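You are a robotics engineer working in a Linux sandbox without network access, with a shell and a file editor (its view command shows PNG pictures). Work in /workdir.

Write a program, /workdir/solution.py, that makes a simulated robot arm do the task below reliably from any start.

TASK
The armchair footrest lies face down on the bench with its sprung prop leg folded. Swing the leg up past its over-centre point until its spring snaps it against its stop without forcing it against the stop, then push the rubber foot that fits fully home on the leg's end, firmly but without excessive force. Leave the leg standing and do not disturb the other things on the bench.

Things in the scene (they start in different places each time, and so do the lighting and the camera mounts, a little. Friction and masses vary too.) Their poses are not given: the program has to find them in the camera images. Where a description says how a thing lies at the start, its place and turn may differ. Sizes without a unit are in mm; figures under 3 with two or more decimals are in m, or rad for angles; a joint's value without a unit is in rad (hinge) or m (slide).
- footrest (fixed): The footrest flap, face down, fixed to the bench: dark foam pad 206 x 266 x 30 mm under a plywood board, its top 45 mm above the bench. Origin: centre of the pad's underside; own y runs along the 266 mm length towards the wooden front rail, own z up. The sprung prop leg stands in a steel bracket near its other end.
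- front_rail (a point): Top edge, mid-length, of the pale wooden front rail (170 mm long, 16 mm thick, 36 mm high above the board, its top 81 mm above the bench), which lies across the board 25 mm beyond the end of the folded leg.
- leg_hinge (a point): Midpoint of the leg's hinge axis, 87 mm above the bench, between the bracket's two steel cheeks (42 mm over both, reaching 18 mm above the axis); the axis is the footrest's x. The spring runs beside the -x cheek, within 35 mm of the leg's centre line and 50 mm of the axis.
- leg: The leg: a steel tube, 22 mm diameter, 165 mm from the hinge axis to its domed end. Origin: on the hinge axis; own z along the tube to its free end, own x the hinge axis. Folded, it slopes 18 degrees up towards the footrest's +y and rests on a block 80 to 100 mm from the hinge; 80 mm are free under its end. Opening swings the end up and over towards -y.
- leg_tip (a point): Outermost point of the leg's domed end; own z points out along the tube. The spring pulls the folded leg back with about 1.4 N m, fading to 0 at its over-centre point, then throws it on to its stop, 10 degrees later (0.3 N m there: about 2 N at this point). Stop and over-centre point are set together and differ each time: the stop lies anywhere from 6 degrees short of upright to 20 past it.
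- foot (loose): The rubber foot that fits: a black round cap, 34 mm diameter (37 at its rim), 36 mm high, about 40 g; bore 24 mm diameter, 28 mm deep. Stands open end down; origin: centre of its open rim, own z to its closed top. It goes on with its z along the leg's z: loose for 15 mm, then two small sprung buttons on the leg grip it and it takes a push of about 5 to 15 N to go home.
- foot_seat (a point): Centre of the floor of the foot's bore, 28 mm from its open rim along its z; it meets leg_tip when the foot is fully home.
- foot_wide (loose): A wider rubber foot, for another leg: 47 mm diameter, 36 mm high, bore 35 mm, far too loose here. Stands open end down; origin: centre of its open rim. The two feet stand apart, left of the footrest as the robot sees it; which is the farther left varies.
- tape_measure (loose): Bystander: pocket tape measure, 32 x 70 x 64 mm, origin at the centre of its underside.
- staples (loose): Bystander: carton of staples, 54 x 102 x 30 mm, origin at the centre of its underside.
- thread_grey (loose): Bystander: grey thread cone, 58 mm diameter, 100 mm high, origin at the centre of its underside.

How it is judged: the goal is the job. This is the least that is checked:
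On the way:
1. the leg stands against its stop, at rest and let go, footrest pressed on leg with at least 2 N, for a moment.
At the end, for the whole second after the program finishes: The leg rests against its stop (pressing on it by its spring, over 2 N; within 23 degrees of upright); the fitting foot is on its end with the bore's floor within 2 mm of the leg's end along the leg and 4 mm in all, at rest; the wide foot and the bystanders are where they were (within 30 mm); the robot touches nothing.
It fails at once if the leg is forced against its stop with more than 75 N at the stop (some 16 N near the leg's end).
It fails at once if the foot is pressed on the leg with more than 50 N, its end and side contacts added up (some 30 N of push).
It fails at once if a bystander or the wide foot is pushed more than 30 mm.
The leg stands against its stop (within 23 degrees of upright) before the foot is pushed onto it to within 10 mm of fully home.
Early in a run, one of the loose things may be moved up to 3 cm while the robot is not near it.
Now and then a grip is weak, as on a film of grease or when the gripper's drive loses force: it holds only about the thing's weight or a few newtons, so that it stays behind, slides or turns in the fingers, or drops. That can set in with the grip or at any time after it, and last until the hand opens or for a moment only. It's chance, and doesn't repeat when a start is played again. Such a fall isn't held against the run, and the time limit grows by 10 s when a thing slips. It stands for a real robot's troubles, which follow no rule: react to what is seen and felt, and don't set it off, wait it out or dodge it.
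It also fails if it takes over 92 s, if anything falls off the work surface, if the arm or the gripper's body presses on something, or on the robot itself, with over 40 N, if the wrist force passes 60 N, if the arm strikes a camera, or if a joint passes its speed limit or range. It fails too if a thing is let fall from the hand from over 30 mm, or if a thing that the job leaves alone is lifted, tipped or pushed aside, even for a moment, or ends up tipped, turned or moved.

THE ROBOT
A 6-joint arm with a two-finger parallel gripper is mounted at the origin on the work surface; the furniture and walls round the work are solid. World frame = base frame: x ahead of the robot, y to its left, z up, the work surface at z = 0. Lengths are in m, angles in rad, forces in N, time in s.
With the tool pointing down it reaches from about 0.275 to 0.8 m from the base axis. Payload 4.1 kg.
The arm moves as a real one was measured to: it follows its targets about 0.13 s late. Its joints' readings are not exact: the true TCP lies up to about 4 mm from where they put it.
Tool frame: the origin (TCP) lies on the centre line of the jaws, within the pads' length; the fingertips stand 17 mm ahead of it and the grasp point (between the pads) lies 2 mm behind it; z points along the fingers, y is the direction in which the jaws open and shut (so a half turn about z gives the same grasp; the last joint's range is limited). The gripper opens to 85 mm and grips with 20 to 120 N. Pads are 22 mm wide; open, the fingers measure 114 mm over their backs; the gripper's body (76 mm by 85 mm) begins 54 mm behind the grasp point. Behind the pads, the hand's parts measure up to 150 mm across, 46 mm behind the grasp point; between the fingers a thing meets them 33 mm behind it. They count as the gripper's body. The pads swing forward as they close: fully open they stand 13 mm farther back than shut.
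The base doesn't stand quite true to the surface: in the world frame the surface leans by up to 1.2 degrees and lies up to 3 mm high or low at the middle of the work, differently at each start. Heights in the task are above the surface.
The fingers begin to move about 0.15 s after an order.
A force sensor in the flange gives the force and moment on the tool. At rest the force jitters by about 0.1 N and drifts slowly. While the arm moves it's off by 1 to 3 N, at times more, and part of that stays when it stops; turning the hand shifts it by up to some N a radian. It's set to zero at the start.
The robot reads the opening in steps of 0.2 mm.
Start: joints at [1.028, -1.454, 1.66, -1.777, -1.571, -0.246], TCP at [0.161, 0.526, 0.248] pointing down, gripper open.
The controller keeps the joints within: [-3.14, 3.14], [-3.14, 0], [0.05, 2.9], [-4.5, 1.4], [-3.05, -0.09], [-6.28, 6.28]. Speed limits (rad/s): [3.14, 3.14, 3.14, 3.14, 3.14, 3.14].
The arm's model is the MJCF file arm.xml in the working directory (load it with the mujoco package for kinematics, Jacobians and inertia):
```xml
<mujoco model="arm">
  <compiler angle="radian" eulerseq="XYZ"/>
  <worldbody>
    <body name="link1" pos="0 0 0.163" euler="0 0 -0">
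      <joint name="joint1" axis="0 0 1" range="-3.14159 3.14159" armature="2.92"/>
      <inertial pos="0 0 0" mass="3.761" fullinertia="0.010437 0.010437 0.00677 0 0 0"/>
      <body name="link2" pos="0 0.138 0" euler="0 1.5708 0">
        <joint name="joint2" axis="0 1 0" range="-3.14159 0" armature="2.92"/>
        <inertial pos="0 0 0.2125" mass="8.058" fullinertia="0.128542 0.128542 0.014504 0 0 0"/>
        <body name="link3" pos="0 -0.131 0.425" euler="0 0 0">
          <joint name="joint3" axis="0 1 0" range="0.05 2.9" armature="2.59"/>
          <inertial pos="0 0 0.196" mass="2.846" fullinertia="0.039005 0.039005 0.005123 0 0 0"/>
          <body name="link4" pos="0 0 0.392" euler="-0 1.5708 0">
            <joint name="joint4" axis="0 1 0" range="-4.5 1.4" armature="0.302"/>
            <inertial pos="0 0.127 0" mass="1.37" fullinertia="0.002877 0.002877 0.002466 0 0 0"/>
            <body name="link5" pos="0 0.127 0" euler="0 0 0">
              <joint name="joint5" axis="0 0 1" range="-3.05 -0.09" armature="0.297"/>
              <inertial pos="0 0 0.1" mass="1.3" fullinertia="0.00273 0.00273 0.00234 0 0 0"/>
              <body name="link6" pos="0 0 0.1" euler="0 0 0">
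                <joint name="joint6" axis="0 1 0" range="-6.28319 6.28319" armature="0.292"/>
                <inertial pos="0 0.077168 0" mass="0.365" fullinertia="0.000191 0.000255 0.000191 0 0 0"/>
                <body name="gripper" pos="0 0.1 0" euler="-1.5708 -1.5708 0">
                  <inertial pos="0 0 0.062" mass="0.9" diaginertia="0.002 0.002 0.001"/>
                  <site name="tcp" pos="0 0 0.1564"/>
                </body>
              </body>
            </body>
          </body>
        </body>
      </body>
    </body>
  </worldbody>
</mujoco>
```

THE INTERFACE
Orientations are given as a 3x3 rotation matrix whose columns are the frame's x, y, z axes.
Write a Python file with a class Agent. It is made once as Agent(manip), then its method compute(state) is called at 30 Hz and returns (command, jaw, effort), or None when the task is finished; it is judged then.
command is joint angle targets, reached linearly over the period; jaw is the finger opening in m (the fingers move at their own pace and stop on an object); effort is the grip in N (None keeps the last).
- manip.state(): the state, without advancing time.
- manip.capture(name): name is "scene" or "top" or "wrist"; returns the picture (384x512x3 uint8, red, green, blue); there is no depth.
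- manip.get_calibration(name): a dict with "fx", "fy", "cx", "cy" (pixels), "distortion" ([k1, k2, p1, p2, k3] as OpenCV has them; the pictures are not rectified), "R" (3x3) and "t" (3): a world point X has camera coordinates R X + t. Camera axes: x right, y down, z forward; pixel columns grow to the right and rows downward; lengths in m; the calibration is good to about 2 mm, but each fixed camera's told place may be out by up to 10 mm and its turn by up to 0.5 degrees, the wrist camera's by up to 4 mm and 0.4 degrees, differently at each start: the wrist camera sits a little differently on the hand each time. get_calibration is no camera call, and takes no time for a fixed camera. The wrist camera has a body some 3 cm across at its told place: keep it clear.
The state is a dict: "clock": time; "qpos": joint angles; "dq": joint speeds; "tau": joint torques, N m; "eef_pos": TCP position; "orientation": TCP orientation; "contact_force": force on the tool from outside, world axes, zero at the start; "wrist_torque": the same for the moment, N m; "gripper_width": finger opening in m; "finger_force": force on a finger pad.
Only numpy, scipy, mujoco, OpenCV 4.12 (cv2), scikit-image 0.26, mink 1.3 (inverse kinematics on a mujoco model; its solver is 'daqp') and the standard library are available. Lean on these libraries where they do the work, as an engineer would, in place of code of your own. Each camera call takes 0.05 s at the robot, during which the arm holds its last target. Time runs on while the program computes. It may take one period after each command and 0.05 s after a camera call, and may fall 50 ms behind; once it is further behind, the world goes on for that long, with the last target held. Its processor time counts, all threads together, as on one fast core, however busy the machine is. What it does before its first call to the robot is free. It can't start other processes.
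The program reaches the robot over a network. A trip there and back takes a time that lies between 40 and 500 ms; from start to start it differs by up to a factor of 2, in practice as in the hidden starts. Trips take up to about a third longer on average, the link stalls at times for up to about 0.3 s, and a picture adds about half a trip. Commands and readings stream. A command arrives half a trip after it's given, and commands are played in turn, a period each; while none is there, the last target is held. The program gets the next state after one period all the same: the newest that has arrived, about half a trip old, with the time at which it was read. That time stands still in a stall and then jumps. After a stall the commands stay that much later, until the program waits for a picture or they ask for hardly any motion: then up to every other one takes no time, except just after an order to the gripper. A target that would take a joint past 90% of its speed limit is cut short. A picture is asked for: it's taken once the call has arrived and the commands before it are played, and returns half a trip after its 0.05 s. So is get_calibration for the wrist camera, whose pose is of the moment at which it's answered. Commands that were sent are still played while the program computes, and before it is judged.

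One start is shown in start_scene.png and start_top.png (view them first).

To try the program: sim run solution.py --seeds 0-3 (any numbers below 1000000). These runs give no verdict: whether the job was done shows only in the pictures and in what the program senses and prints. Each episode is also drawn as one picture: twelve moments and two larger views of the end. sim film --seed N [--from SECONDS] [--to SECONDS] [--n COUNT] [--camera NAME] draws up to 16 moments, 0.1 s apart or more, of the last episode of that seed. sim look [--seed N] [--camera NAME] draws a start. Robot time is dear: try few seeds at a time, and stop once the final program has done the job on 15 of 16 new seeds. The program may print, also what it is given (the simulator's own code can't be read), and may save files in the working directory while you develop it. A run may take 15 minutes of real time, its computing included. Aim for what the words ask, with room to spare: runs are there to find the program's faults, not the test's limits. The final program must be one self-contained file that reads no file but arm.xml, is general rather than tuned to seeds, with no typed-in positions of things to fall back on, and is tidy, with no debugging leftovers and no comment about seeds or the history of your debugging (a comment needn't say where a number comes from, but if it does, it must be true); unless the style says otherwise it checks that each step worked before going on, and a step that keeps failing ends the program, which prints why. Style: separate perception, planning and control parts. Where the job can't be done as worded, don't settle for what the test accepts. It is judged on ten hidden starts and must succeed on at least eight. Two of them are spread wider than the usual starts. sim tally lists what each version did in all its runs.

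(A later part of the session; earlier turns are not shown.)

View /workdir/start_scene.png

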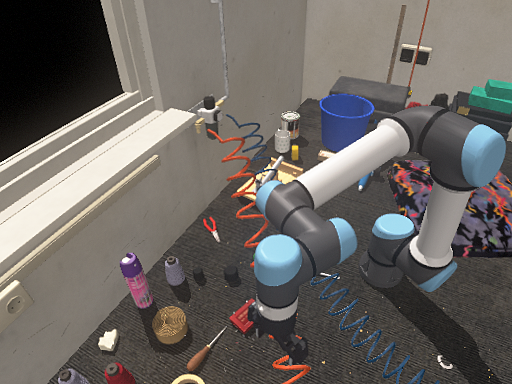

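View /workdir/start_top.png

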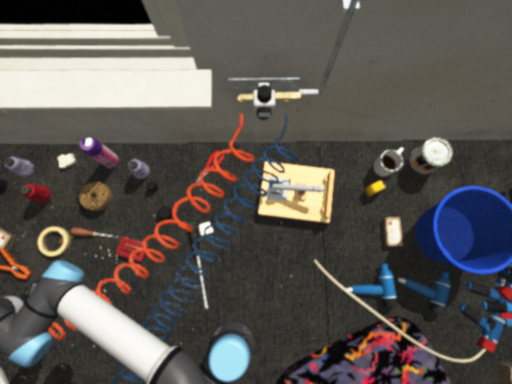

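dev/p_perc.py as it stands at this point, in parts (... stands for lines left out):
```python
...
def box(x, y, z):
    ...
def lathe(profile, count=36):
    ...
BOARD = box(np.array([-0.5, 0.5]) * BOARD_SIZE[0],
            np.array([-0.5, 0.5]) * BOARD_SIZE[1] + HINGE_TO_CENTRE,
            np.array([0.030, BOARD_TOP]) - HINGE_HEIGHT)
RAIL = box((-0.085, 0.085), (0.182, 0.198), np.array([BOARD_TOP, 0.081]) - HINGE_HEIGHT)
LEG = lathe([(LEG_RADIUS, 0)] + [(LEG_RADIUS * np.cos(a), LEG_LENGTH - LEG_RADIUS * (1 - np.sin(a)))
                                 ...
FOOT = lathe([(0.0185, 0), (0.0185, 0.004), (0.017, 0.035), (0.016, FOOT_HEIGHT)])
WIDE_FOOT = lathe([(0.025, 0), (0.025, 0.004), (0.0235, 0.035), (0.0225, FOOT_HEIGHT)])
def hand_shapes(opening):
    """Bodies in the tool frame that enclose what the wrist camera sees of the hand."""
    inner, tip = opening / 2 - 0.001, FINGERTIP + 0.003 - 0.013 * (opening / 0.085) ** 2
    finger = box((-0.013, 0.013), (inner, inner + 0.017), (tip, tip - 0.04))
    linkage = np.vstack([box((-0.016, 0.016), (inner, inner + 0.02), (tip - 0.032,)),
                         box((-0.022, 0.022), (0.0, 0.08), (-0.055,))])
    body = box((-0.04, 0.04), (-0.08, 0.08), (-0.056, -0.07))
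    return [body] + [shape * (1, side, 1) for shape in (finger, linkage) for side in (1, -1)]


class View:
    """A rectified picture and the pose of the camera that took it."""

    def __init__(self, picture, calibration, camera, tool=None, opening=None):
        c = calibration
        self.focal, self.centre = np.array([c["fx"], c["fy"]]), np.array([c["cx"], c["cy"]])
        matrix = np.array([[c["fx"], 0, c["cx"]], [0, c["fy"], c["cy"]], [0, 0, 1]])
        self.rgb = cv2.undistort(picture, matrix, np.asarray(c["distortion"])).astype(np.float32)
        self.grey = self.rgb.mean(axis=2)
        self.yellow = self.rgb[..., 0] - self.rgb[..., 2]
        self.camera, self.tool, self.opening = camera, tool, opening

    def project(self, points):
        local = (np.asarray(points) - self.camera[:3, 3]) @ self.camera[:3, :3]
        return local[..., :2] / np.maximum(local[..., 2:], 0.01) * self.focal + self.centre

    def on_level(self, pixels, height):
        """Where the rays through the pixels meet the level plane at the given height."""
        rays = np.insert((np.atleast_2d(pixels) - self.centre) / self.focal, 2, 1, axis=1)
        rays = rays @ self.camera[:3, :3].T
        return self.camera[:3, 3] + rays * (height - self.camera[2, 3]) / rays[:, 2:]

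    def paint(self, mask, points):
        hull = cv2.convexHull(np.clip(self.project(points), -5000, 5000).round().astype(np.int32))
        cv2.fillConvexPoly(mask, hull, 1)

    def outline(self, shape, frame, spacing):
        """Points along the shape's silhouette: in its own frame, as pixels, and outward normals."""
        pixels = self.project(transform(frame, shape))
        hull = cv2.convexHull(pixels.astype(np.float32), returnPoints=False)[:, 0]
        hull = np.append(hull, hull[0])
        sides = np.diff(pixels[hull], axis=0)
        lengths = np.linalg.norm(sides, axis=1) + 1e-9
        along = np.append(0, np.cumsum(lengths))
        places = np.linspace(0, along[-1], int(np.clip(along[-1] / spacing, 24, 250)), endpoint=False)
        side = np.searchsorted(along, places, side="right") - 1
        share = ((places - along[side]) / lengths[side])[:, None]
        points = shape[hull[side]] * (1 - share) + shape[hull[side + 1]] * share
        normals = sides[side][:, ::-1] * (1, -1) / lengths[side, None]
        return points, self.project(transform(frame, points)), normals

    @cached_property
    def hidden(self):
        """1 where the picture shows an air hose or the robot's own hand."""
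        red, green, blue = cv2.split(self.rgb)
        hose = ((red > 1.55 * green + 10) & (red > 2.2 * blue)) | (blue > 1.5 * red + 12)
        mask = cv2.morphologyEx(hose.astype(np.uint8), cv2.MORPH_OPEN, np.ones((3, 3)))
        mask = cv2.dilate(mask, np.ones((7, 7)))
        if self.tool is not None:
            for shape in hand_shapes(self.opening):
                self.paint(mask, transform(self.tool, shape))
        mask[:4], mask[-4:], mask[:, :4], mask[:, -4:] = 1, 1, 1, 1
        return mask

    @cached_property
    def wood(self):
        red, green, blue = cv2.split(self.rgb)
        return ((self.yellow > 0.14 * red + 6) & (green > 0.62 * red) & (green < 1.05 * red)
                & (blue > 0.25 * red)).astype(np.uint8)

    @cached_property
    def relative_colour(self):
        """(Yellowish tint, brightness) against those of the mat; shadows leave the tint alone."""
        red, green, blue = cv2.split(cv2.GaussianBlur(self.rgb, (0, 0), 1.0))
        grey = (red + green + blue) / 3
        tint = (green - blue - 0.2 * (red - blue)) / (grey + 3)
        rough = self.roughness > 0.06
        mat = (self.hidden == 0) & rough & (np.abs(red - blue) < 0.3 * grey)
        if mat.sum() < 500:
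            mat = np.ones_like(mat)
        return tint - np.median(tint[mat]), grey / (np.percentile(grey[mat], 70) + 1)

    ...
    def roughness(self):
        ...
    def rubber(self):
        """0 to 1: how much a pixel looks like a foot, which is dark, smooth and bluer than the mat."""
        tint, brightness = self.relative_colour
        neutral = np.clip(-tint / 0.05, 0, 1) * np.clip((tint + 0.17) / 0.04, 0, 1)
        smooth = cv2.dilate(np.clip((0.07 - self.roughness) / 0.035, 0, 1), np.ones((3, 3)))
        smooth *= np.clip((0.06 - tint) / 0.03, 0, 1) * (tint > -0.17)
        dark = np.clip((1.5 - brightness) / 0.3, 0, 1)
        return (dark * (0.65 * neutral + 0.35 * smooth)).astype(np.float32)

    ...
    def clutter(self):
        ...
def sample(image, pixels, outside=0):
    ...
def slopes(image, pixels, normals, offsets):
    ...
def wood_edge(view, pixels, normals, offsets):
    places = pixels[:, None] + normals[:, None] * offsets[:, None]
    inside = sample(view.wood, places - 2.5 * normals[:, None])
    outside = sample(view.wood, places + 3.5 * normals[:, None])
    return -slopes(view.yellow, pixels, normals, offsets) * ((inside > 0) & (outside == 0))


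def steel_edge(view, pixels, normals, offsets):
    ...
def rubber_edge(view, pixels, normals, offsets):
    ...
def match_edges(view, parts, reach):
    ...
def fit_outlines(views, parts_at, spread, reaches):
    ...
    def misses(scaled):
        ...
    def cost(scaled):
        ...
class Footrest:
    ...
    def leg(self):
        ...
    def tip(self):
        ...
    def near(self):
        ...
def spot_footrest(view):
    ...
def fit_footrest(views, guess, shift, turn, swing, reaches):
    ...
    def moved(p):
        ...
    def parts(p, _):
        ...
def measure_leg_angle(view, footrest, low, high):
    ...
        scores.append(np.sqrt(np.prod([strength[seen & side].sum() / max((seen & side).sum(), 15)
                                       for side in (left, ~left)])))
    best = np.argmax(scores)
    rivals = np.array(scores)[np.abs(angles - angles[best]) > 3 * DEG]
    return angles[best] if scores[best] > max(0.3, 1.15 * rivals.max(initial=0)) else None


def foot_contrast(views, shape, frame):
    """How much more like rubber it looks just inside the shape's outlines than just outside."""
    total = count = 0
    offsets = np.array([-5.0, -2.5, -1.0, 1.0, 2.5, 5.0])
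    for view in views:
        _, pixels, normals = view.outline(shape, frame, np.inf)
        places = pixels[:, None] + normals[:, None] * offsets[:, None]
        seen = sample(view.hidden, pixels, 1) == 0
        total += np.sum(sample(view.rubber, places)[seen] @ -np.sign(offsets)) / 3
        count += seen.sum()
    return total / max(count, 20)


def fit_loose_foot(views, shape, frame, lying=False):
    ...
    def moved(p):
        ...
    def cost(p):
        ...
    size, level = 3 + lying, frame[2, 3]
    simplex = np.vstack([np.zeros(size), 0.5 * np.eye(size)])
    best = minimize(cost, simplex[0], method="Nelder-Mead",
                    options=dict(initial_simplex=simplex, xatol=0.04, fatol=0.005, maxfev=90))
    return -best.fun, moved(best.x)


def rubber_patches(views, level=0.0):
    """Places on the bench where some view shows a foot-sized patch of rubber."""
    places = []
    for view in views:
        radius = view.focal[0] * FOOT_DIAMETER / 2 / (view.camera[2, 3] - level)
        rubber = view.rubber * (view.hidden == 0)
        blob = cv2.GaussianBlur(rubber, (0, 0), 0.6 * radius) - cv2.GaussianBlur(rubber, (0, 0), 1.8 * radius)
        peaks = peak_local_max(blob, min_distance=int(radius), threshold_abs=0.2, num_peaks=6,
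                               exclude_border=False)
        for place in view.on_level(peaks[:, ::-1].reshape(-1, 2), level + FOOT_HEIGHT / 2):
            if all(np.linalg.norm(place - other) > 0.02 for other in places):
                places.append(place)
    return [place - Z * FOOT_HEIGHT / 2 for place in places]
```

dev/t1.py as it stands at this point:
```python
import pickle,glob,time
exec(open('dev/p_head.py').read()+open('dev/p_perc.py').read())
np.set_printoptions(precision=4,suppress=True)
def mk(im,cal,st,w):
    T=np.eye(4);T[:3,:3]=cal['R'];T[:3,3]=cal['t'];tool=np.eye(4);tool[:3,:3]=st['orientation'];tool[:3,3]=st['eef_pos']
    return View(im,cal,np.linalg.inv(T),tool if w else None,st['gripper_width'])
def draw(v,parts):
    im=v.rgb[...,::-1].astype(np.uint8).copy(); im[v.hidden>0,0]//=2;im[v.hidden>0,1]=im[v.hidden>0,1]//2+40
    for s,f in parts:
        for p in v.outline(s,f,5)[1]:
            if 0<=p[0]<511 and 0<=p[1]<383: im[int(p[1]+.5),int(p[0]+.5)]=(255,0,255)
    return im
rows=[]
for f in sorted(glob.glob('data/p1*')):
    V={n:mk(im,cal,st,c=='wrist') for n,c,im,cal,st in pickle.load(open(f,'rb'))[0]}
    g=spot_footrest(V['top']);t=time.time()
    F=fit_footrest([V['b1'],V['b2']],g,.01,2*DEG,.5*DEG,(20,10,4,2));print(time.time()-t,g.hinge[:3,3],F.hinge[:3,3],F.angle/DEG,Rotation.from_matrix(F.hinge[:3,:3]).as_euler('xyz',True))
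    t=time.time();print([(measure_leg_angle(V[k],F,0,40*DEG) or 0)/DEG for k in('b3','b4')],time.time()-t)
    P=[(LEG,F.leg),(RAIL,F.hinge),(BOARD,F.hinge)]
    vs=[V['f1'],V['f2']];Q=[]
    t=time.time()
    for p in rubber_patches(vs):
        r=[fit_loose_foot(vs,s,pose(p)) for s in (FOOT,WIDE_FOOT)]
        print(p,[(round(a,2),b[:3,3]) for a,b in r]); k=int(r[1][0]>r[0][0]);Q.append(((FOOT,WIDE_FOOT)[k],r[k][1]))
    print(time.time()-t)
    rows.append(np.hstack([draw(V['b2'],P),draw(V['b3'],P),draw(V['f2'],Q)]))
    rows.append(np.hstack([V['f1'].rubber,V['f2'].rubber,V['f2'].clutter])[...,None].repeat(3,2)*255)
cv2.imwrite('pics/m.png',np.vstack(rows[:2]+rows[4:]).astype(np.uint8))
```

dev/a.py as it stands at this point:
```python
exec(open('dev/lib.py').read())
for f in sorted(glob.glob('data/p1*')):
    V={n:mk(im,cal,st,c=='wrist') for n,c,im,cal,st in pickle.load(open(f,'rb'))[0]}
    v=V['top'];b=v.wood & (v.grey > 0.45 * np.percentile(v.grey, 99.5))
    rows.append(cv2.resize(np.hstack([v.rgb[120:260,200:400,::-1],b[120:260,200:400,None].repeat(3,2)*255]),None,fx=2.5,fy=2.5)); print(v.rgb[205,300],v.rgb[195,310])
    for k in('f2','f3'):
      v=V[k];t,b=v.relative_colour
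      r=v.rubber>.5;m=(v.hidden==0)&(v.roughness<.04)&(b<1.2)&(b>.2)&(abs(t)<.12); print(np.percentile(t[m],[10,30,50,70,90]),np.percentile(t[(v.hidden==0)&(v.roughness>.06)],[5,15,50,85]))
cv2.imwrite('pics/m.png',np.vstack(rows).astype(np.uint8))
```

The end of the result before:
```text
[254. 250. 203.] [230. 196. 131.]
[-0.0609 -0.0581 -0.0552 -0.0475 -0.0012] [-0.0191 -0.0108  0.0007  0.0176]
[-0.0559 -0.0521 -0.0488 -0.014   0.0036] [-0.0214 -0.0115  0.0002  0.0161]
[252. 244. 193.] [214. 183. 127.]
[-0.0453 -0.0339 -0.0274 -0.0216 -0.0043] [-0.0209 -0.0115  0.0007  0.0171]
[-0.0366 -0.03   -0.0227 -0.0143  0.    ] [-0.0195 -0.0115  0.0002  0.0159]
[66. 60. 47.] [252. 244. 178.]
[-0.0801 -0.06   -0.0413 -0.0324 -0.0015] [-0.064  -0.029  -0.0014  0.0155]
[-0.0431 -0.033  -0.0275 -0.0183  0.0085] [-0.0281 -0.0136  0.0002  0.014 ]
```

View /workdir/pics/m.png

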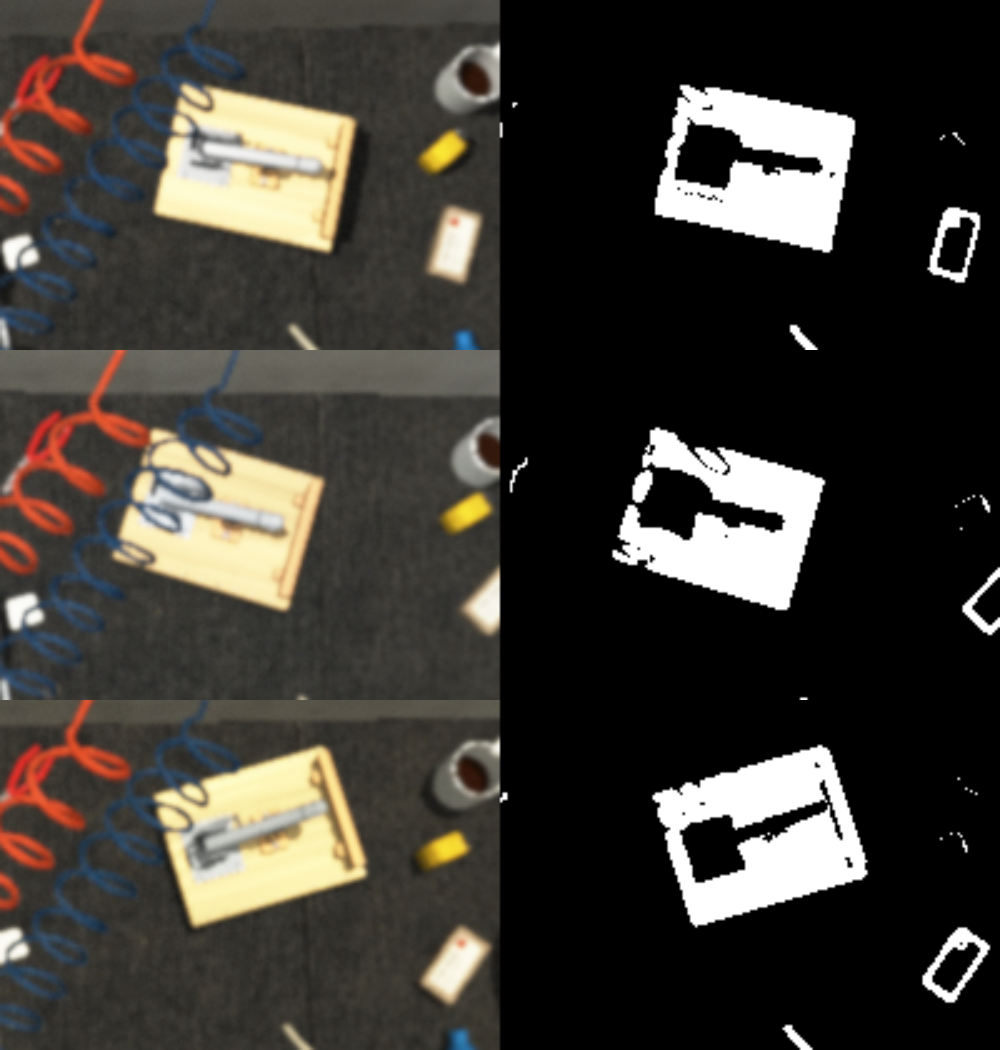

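```bash
cd /workdir; sed -i 's/-tint \/ 0.05, 0, 1/-tint \/ 0.03, 0, 1/; s/0.65 \* neutral + 0.35 \* smooth/0.5 * neutral + 0.5 * smooth/' dev/p_perc.py; sed -i "s/^exec(open('dev\/p_head.py').read()+open('dev\/p_perc.py').read())/exec(open('dev\/p_head.py').read()+open('dev\/p_perc.py').read().replace('return moved(p) if good else None','print(agreeing,in_sight,good);return moved(p)'))/" dev/t1.py; sed -i 's/rows\[:2\]+rows\[4:\]/rows[2:]/' dev/t1.py; python3 dev/t1.py
```

View /workdir/pics/m.png

```text
[136  64 174] [198 144 200] True
0.17948579788208008 [ 0.5387 -0.173   0.087 ] [ 0.5301 -0.1771  0.0861] 17.660115958154865 [ -0.8359  -1.6583 165.6958]
[np.float64(18.0), np.float64(17.599999999999998)] 0.1511244773864746
[0.4774 0.2337 0.    ] [(np.float64(0.4), array([0.4841, 0.2386, 0.0029])), (np.float64(0.41), array([ 0.4809,  0.2377, -0.0029]))]
[0.5673 0.3978 0.    ] [(np.float64(0.19), array([0.5776, 0.3908, 0.0022])), (np.float64(0.04), array([0.5697, 0.3971, 0.0019]))]
[0.4889 0.0791 0.    ] [(np.float64(0.14), array([ 0.4932,  0.0712, -0.0023])), (np.float64(0.11), array([ 0.5044,  0.069 , -0.0008]))]
0.49280714988708496
[104  61 161] [201 144 188] True
0.1665632724761963 [ 0.5581 -0.1084  0.087 ] [ 0.5519 -0.1091  0.0907] 17.210095217358607 [  0.7477  -1.4808 163.4745]
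[np.float64(16.0), np.float64(17.200000000000003)] 0.12836956977844238
[0.5138 0.3553 0.    ] [(np.float64(0.35), array([0.5084, 0.3581, 0.0062])), (np.float64(0.49), array([ 0.5088,  0.3574, -0.0032]))]
[0.5503 0.1915 0.    ] [(np.float64(0.36), array([ 0.5534,  0.1806, -0.0165])), (np.float64(0.27), array([ 0.5558,  0.1869, -0.0018]))]
[0.3662 0.137  0.    ] [(np.float64(0.14), array([0.3732, 0.1271, 0.0035])), (np.float64(0.12), array([ 0.3686,  0.1421, -0.0003]))]
[ 0.5151 -0.0464  0.    ] [(np.float64(0.06), array([ 0.5164, -0.0501, -0.0004])), (np.float64(0.08), array([ 0.5011, -0.0415, -0.0006]))]
0.41412854194641113
[124  27   2] [189 129 196] False
0.16107654571533203 [ 0.5222 -0.179   0.087 ] [ 0.5274 -0.1945  0.0903] 17.612899878381533 [  -0.1342   -0.2275 -163.7156]
[np.float64(16.0), np.float64(16.400000000000002)] 0.12963056564331055
[0.49   0.2015 0.    ] [(np.float64(0.41), array([0.4863, 0.2101, 0.0072])), (np.float64(0.47), array([ 0.4873,  0.2083, -0.007 ]))]
[0.465  0.2584 0.    ] [(np.float64(0.47), array([ 0.4633,  0.2609, -0.008 ])), (np.float64(0.14), array([0.4729, 0.2555, 0.0017]))]
[0.3635 0.1406 0.    ] [(np.float64(0.08), array([0.3538, 0.1448, 0.0008])), (np.float64(0.14), array([0.3712, 0.1396, 0.0005]))]
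[0.3626 0.2216 0.    ] [(np.float64(0.11), array([ 0.3678,  0.2174, -0.0008])), (np.float64(0.08), array([ 0.3645,  0.2237, -0.0013]))]
[0.3839 0.1338 0.    ] [(np.float64(0.19), array([ 0.3786,  0.1366, -0.0004])), (np.float64(0.04), array([ 0.3896,  0.1341, -0.0001]))]
[0.3801 0.272  0.    ] [(np.float64(0.06), array([0.3801, 0.2705, 0.0014])), (np.float64(0.09), array([ 0.3938,  0.2771, -0.0031]))]
0.5712177753448486
```

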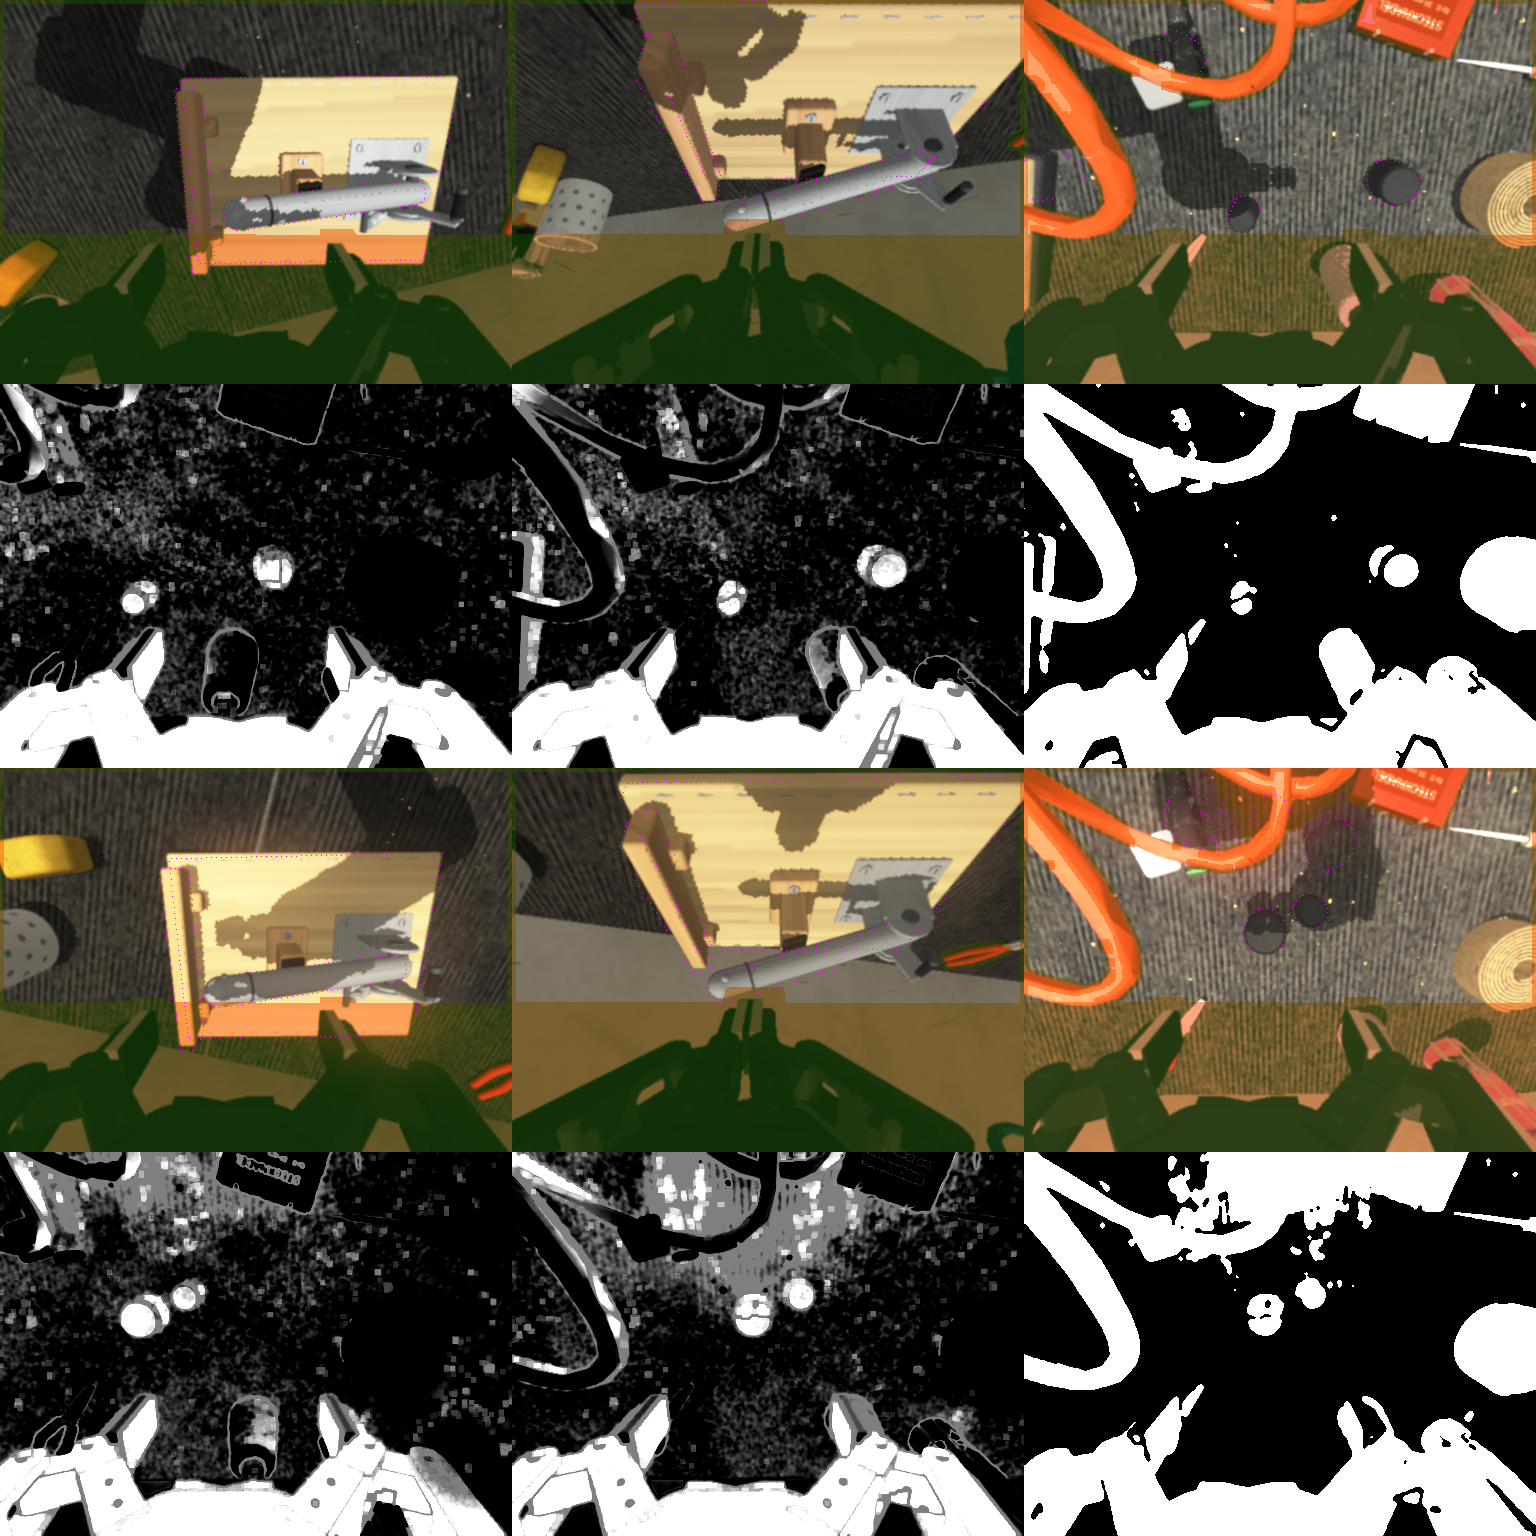

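```bash
cd /workdir; python3 - <<'E'
import re
s=open('dev/p_perc.py').read()
s=s.replace("""    linkage = np.vstack([box((-0.016, 0.016), (inner, inner + 0.02), (tip - 0.032,)),
                         box((-0.022, 0.022), (0.0, 0.08), (-0.055,))])
    body = box((-0.04, 0.04), (-0.08, 0.08), (-0.056, -0.07))
""","""    linkage = np.vstack([box((-0.015, 0.015), (inner, inner + 0.03), (tip - 0.032,)),
                         box((-0.02, 0.02), (0.012, 0.08), (-0.07,))])
    body = box((-0.04, 0.02), (-0.08, 0.08), (-0.066, -0.08))
""").replace("FINGERTIP + 0.003 - 0.013","FINGERTIP + 0.001 - 0.013").replace("finger = box((-0.013, 0.013), (inner, inner + 0.017), (tip, tip - 0.04))","finger = box((-0.012, 0.012), (inner, inner + 0.016), (tip, tip - 0.04))")
s=s.replace("(green - blue - 0.2 * (red - blue))","(green - blue)")
s=s.replace("""    outside = sample(view.wood, places + 3.5 * normals[:, None])
    return -slopes(view.yellow, pixels, normals, offsets) * ((inside > 0) & (outside == 0))""","""    within, beyond = (sample(view.yellow, places + k * normals[:, None]) for k in (-2.5, 3.5))
    return -slopes(view.yellow, pixels, normals, offsets) * ((inside > 0) & (beyond < 0.5 * within))""")
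a=s.index("def foot_contrast");b=s.index("def rubber_patches")
s=s[:a]+'''def rubber_within(view, shape, frame):
    """Surplus of rubber over mat within the shape's silhouette, in fitting-foot top areas."""
    hull = cv2.convexHull(view.project(transform(frame, shape)).astype(np.float32))[:, 0]
    sides = np.roll(hull, -1, axis=0) - hull
    places = hull[:, None] + sides[:, None] * np.array([1 / 6, 1 / 2, 5 / 6])[:, None]
    places[..., 0] = np.clip(places[..., 0] - 0.5, 0, view.grey.shape[1] - 1)
    pixels = sample(view.rubber_sums, places).mean(axis=1) @ sides[:, 1]
    depth = (transform(frame, Z * FOOT_HEIGHT / 2) - view.camera[:3, 3]) @ view.camera[:3, 2]
    return pixels * (depth / view.focal[0]) ** 2 / (np.pi * FOOT_DIAMETER ** 2 / 4)


def foot_contrast(views, shape, frame):
    """How much more like rubber it looks just inside the shape's outlines than just outside."""
    steps = []
    for view in views:
        _, pixels, normals = view.outline(shape, frame, 4)
        places = pixels[:, None] + normals[:, None] * np.array([-5, -3, 3, 5])[:, None]
        seen = sample(view.hidden, places, 1).max(axis=1) == 0
        steps.extend(sample(view.rubber, places)[seen] @ (0.5, 0.5, -0.5, -0.5))
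    return np.sum(steps) / max(len(steps), 25)


def fit_loose_foot(views, shape, frame, lying=False):
    """Slide a foot (and turn it, if on its side) to cover the most rubber: (score, pose)."""
    middle = transform(frame, Z * FOOT_HEIGHT / 2)

    def moved(p):
        return pose(middle + 0.01 * p[:3], Z * (p[3] * 40 * DEG if lying else 0)) @ pose(-middle) @ frame

    def cost(p):
        trial = moved(p)
        return 0.02 * p[2] ** 2 - np.mean([rubber_within(view, shape, trial) for view in views])

    simplex = np.vstack([np.zeros(3 + lying), 0.6 * np.eye(3 + lying)])
    best = minimize(cost, simplex[0], method="Nelder-Mead",
                    options=dict(initial_simplex=simplex, xatol=0.04, fatol=0.005, maxfev=120))
    return -best.fun, moved(best.x)


'''+s[b:]
s=s.replace('''    @cached_property
    def clutter''','''    @cached_property
    def rubber_sums(self):
        """Running sums along the rows, from which areas are summed along their outlines."""
        return np.cumsum((self.rubber - 0.36) * (self.hidden == 0), axis=1, dtype=np.float32)

    @cached_property
    def clutter''')
open('dev/p_perc.py','w').write(s)
E
sed -i "s/print(p,\[(round(a,2),b\[:3,3\]) for a,b in r\])/print(p,[('%.2f %.2f'%(a,foot_contrast(vs,s,b)),b[:3,3]) for s,(a,b) in zip((FOOT,WIDE_FOOT),r)])/" dev/t1.py; python3 dev/t1.py
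```

View /workdir/pics/m.png

```text
[104  59 229] [198 174 274] True
0.27425479888916016 [ 0.5387 -0.173   0.087 ] [ 0.5299 -0.1743  0.0864] 16.911401257863716 [  1.458   -0.5483 165.8683]
[np.float64(15.2), np.float64(16.0)] 0.2466886043548584
[0.4774 0.2348 0.    ] [('0.72 0.47', array([ 0.4825,  0.2378, -0.0004])), ('0.90 0.52', array([ 0.482 ,  0.2352, -0.0098]))]
[0.585  0.4037 0.    ] [('0.55 0.66', array([ 0.5876,  0.4092, -0.0081])), ('0.44 0.35', array([ 0.5949,  0.4113, -0.0124]))]
[0.4924 0.0807 0.    ] [('0.14 0.25', array([ 0.4949,  0.0607, -0.002 ])), ('0.11 0.13', array([ 0.4872,  0.0607, -0.0005]))]
[ 0.4994 -0.009   0.    ] [('0.01 0.17', array([0.5017, 0.0037, 0.0006])), ('-0.03 0.18', array([ 0.506 ,  0.0074, -0.0017]))]
0.6412477493286133
[ 78  77 205] [201 176 246] False
0.26891589164733887 [ 0.5581 -0.1084  0.087 ] [ 0.5516 -0.1074  0.0908] 17.544318751006962 [  2.0462  -0.4602 163.564 ]
[np.float64(14.8), np.float64(16.0)] 0.24216818809509277
[0.5126 0.3553 0.    ] [('0.77 0.42', array([0.5107, 0.3579, 0.0009])), ('1.00 0.71', array([ 0.5102,  0.3588, -0.0075]))]
[0.5503 0.1915 0.    ] [('0.53 0.66', array([ 0.5559,  0.1814, -0.0214])), ('0.37 0.32', array([ 0.5579,  0.1843, -0.021 ]))]
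[0.3662 0.137  0.    ] [('0.07 0.16', array([0.372 , 0.1299, 0.0029])), ('-0.04 0.10', array([ 0.3735,  0.1253, -0.0016]))]
[ 0.5151 -0.0464  0.    ] [('0.09 0.14', array([ 0.5224, -0.0663, -0.0013])), ('0.10 0.13', array([ 0.5201, -0.0739, -0.0013]))]
[ 0.6004 -0.0714  0.    ] [('0.07 0.17', array([ 0.6035, -0.093 , -0.0014])), ('0.07 0.15', array([ 0.6038, -0.1018, -0.0025]))]
[0.439  0.0707 0.    ] [('0.06 0.16', array([ 0.4394,  0.0596, -0.0007])), ('0.04 0.11', array([ 0.438 ,  0.051 , -0.0001]))]
0.7311177253723145
[ 82  75 216] [201 169 272] True
0.27451586723327637 [ 0.5222 -0.179   0.087 ] [ 0.5258 -0.1922  0.0883] 17.92393842253898 [   2.3471   -1.0332 -164.6124]
[np.float64(14.4), np.float64(15.2)] 0.23235559463500977
[0.4912 0.2014 0.    ] [('0.83 0.45', array([0.4878, 0.2085, 0.0003])), ('1.14 0.66', array([ 0.4866,  0.2076, -0.0099]))]
[0.465  0.2584 0.    ] [('0.52 0.67', array([ 0.463 ,  0.2608, -0.0071])), ('0.36 0.18', array([ 0.4654,  0.2508, -0.0018]))]
[0.3653 0.1382 0.    ] [('0.07 0.14', array([0.3717, 0.1315, 0.0016])), ('0.01 0.09', array([0.3632, 0.137 , 0.0027]))]
[0.3483 0.2771 0.    ] [('0.12 0.00', array([ 0.3531,  0.2833, -0.0007])), ('0.20 0.05', array([ 0.3625,  0.2821, -0.0023]))]
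[0.3773 0.277  0.    ] [('0.15 0.08', array([0.3793, 0.2714, 0.0007])), ('0.19 0.08', array([ 0.377 ,  0.276 , -0.0037]))]
[0.3745 0.3096 0.    ] [('0.16 0.10', array([0.3719, 0.2807, 0.0012])), ('0.19 0.07', array([ 0.3774,  0.2764, -0.0021]))]
[0.6204 0.4675 0.    ] [('0.02 0.08', array([ 0.6371,  0.463 , -0.0018])), ('0.01 0.00', array([0.6462, 0.4473, 0.0016]))]
0.48592042922973633
```

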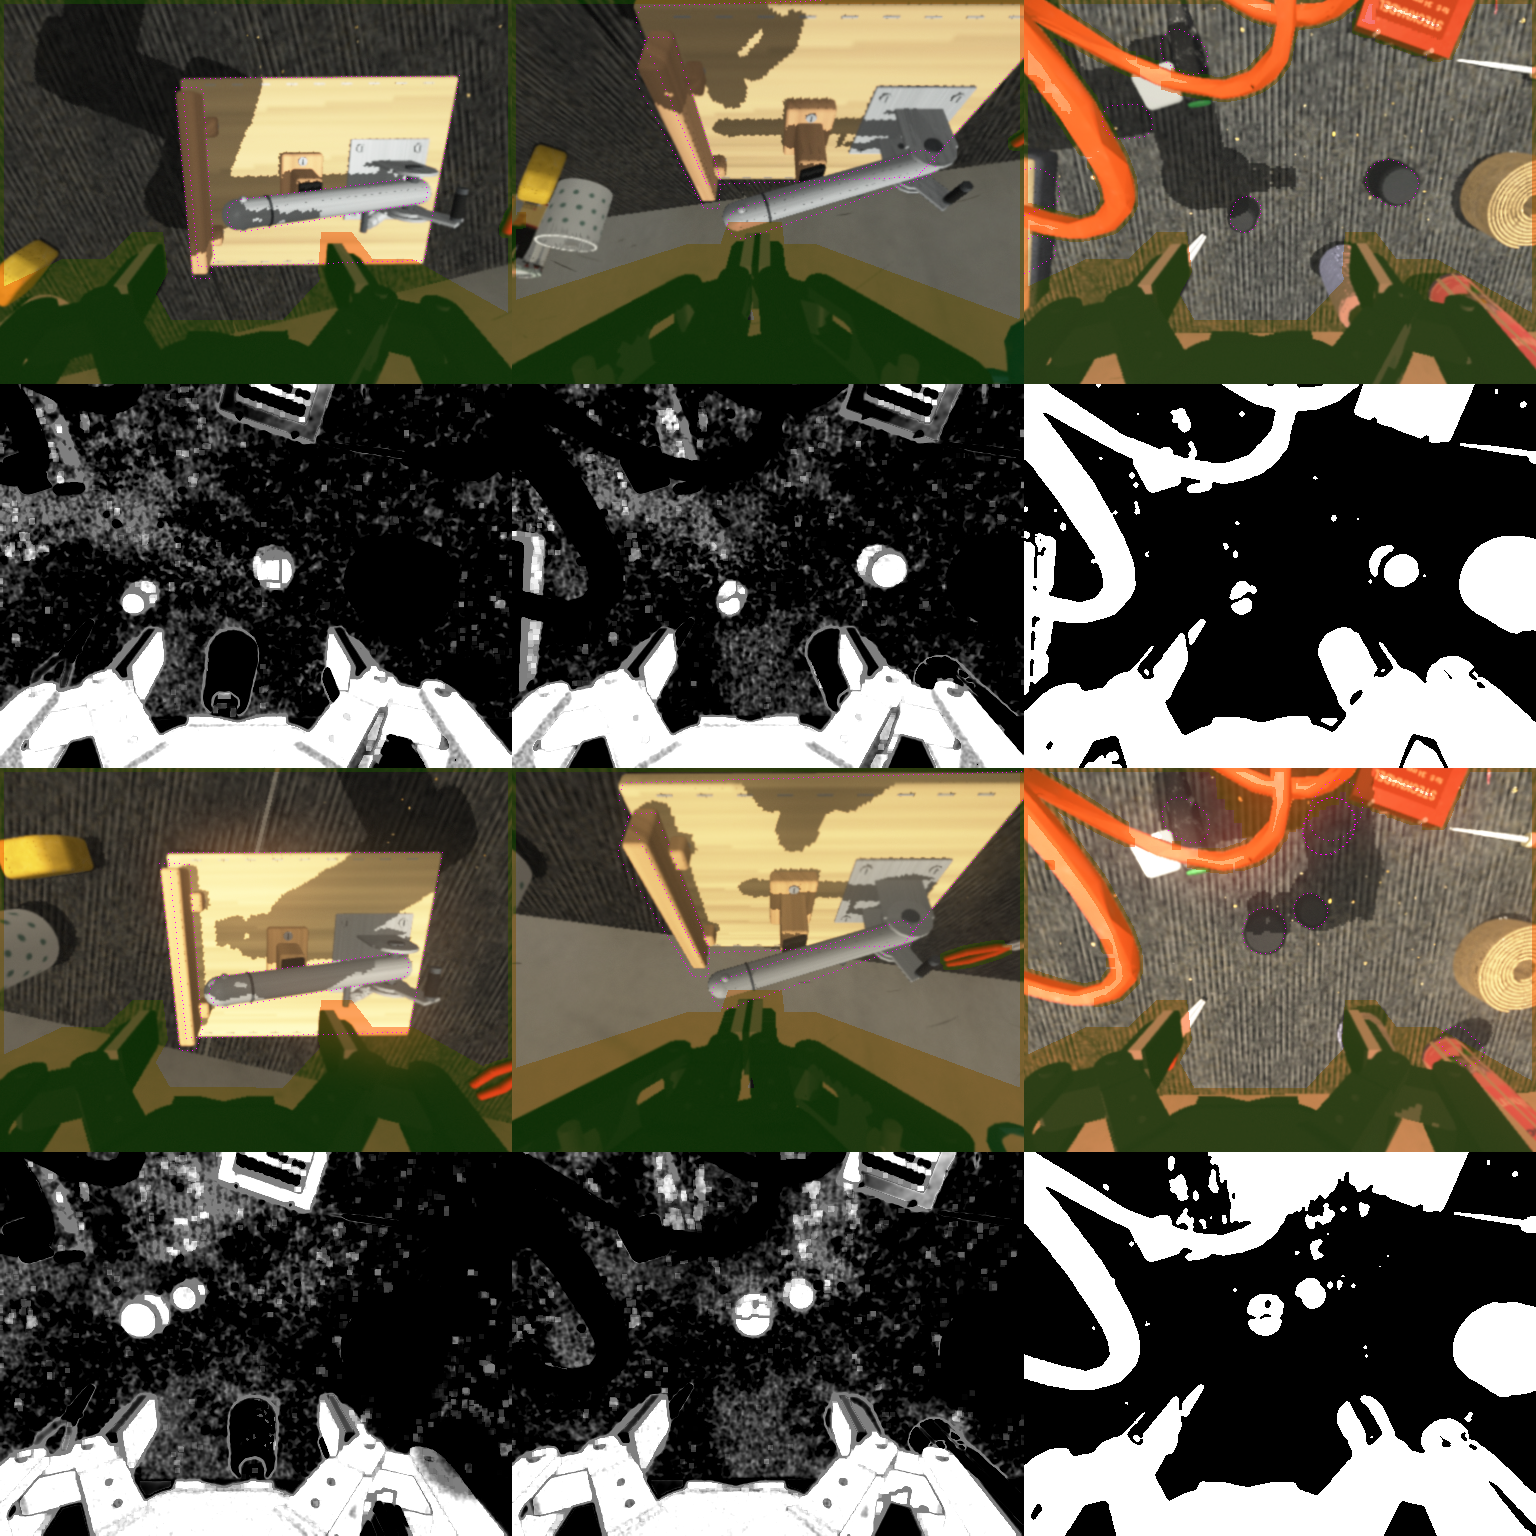

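```bash
cd /workdir; sed -n '1,/^rows=/p' dev/t1.py > dev/lib.py; cat > dev/a.py <<'E'
exec(open('dev/lib.py').read())
for f in sorted(glob.glob('data/p1*')):
    V={n:mk(im,cal,st,c=='wrist') for n,c,im,cal,st in pickle.load(open(f,'rb'))[0]}
    g=spot_footrest(V['top'])
    F=fit_footrest([V['b1'],V['b2']],g,.01,2*DEG,.1*DEG,(20,10,4,2))
    def parts(p,v):
        H=F.hinge@pose(p[:3],p[3:6])
        if v in (V['b3'],V['b4']): H=shifted(H,p[12:15])
        S=np.diag([1+p[6]/.19,1+p[7]/.25,1,1]); B=H@pose(Y*(.075+p[8]))@S@pose(-Y*.075)
        return [(LEG,Footrest(H,FOLDED).leg,steel_edge),(RAIL,H@pose((0,p[9],0)),wood_edge),(BOARD,B,wood_edge)]
    vs=[V[k] for k in('b1','b2','b3','b4')]
    p,a,b=fit_outlines(vs,parts,np.array([.005]*3+[.02]*3+[.005]*6+[.002]*3),(12,8,5,3,2))
    print(p*1e3,a,b,Rotation.from_matrix((F.hinge@pose(p[:3],p[3:6]))[:3,:3]).as_euler('xyz',True))
    rows.append(np.hstack([cv2.resize(draw(v,[x[:2] for x in parts(p,v)])[:290,100:500],None,fx=2,fy=2,interpolation=0) for v in vs[1:3]]))
cv2.imwrite('pics/m.png',np.vstack(rows).astype(np.uint8))
E
python3 dev/a.py
```

View /workdir/pics/m.png

```text
[ 97  64 227] [198 174 274] True
[ -2.658    3.4438  -3.0447 -35.9808   1.2984  -2.5758   6.4024   5.1358
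   0.0542  -0.2988  -0.      -0.       0.3441   0.9859   1.2828] [319 136 366] [430 328 392] [ -0.7433  -0.2432 165.6991]
[ 81  78 207] [201 176 247] True
[ -3.3822   3.0808  -3.6164 -42.6228  -1.8108  -3.4607   7.4747   4.7673
   0.2654   0.5402   0.      -0.       0.5032   0.318    1.1761] [314  96 298] [406 330 336] [ -0.4334  -0.4588 163.3536]
[ 85  75 216] [201 169 272] True
[ -2.8882   4.2217  -2.1248 -40.3356  -3.5658  -0.3687   6.1423   4.5747
  -0.0342  -0.6242  -0.       0.       0.0037   1.4976  -1.2613] [316 125 364] [422 318 403] [   0.0547   -1.2106 -164.6434]
```

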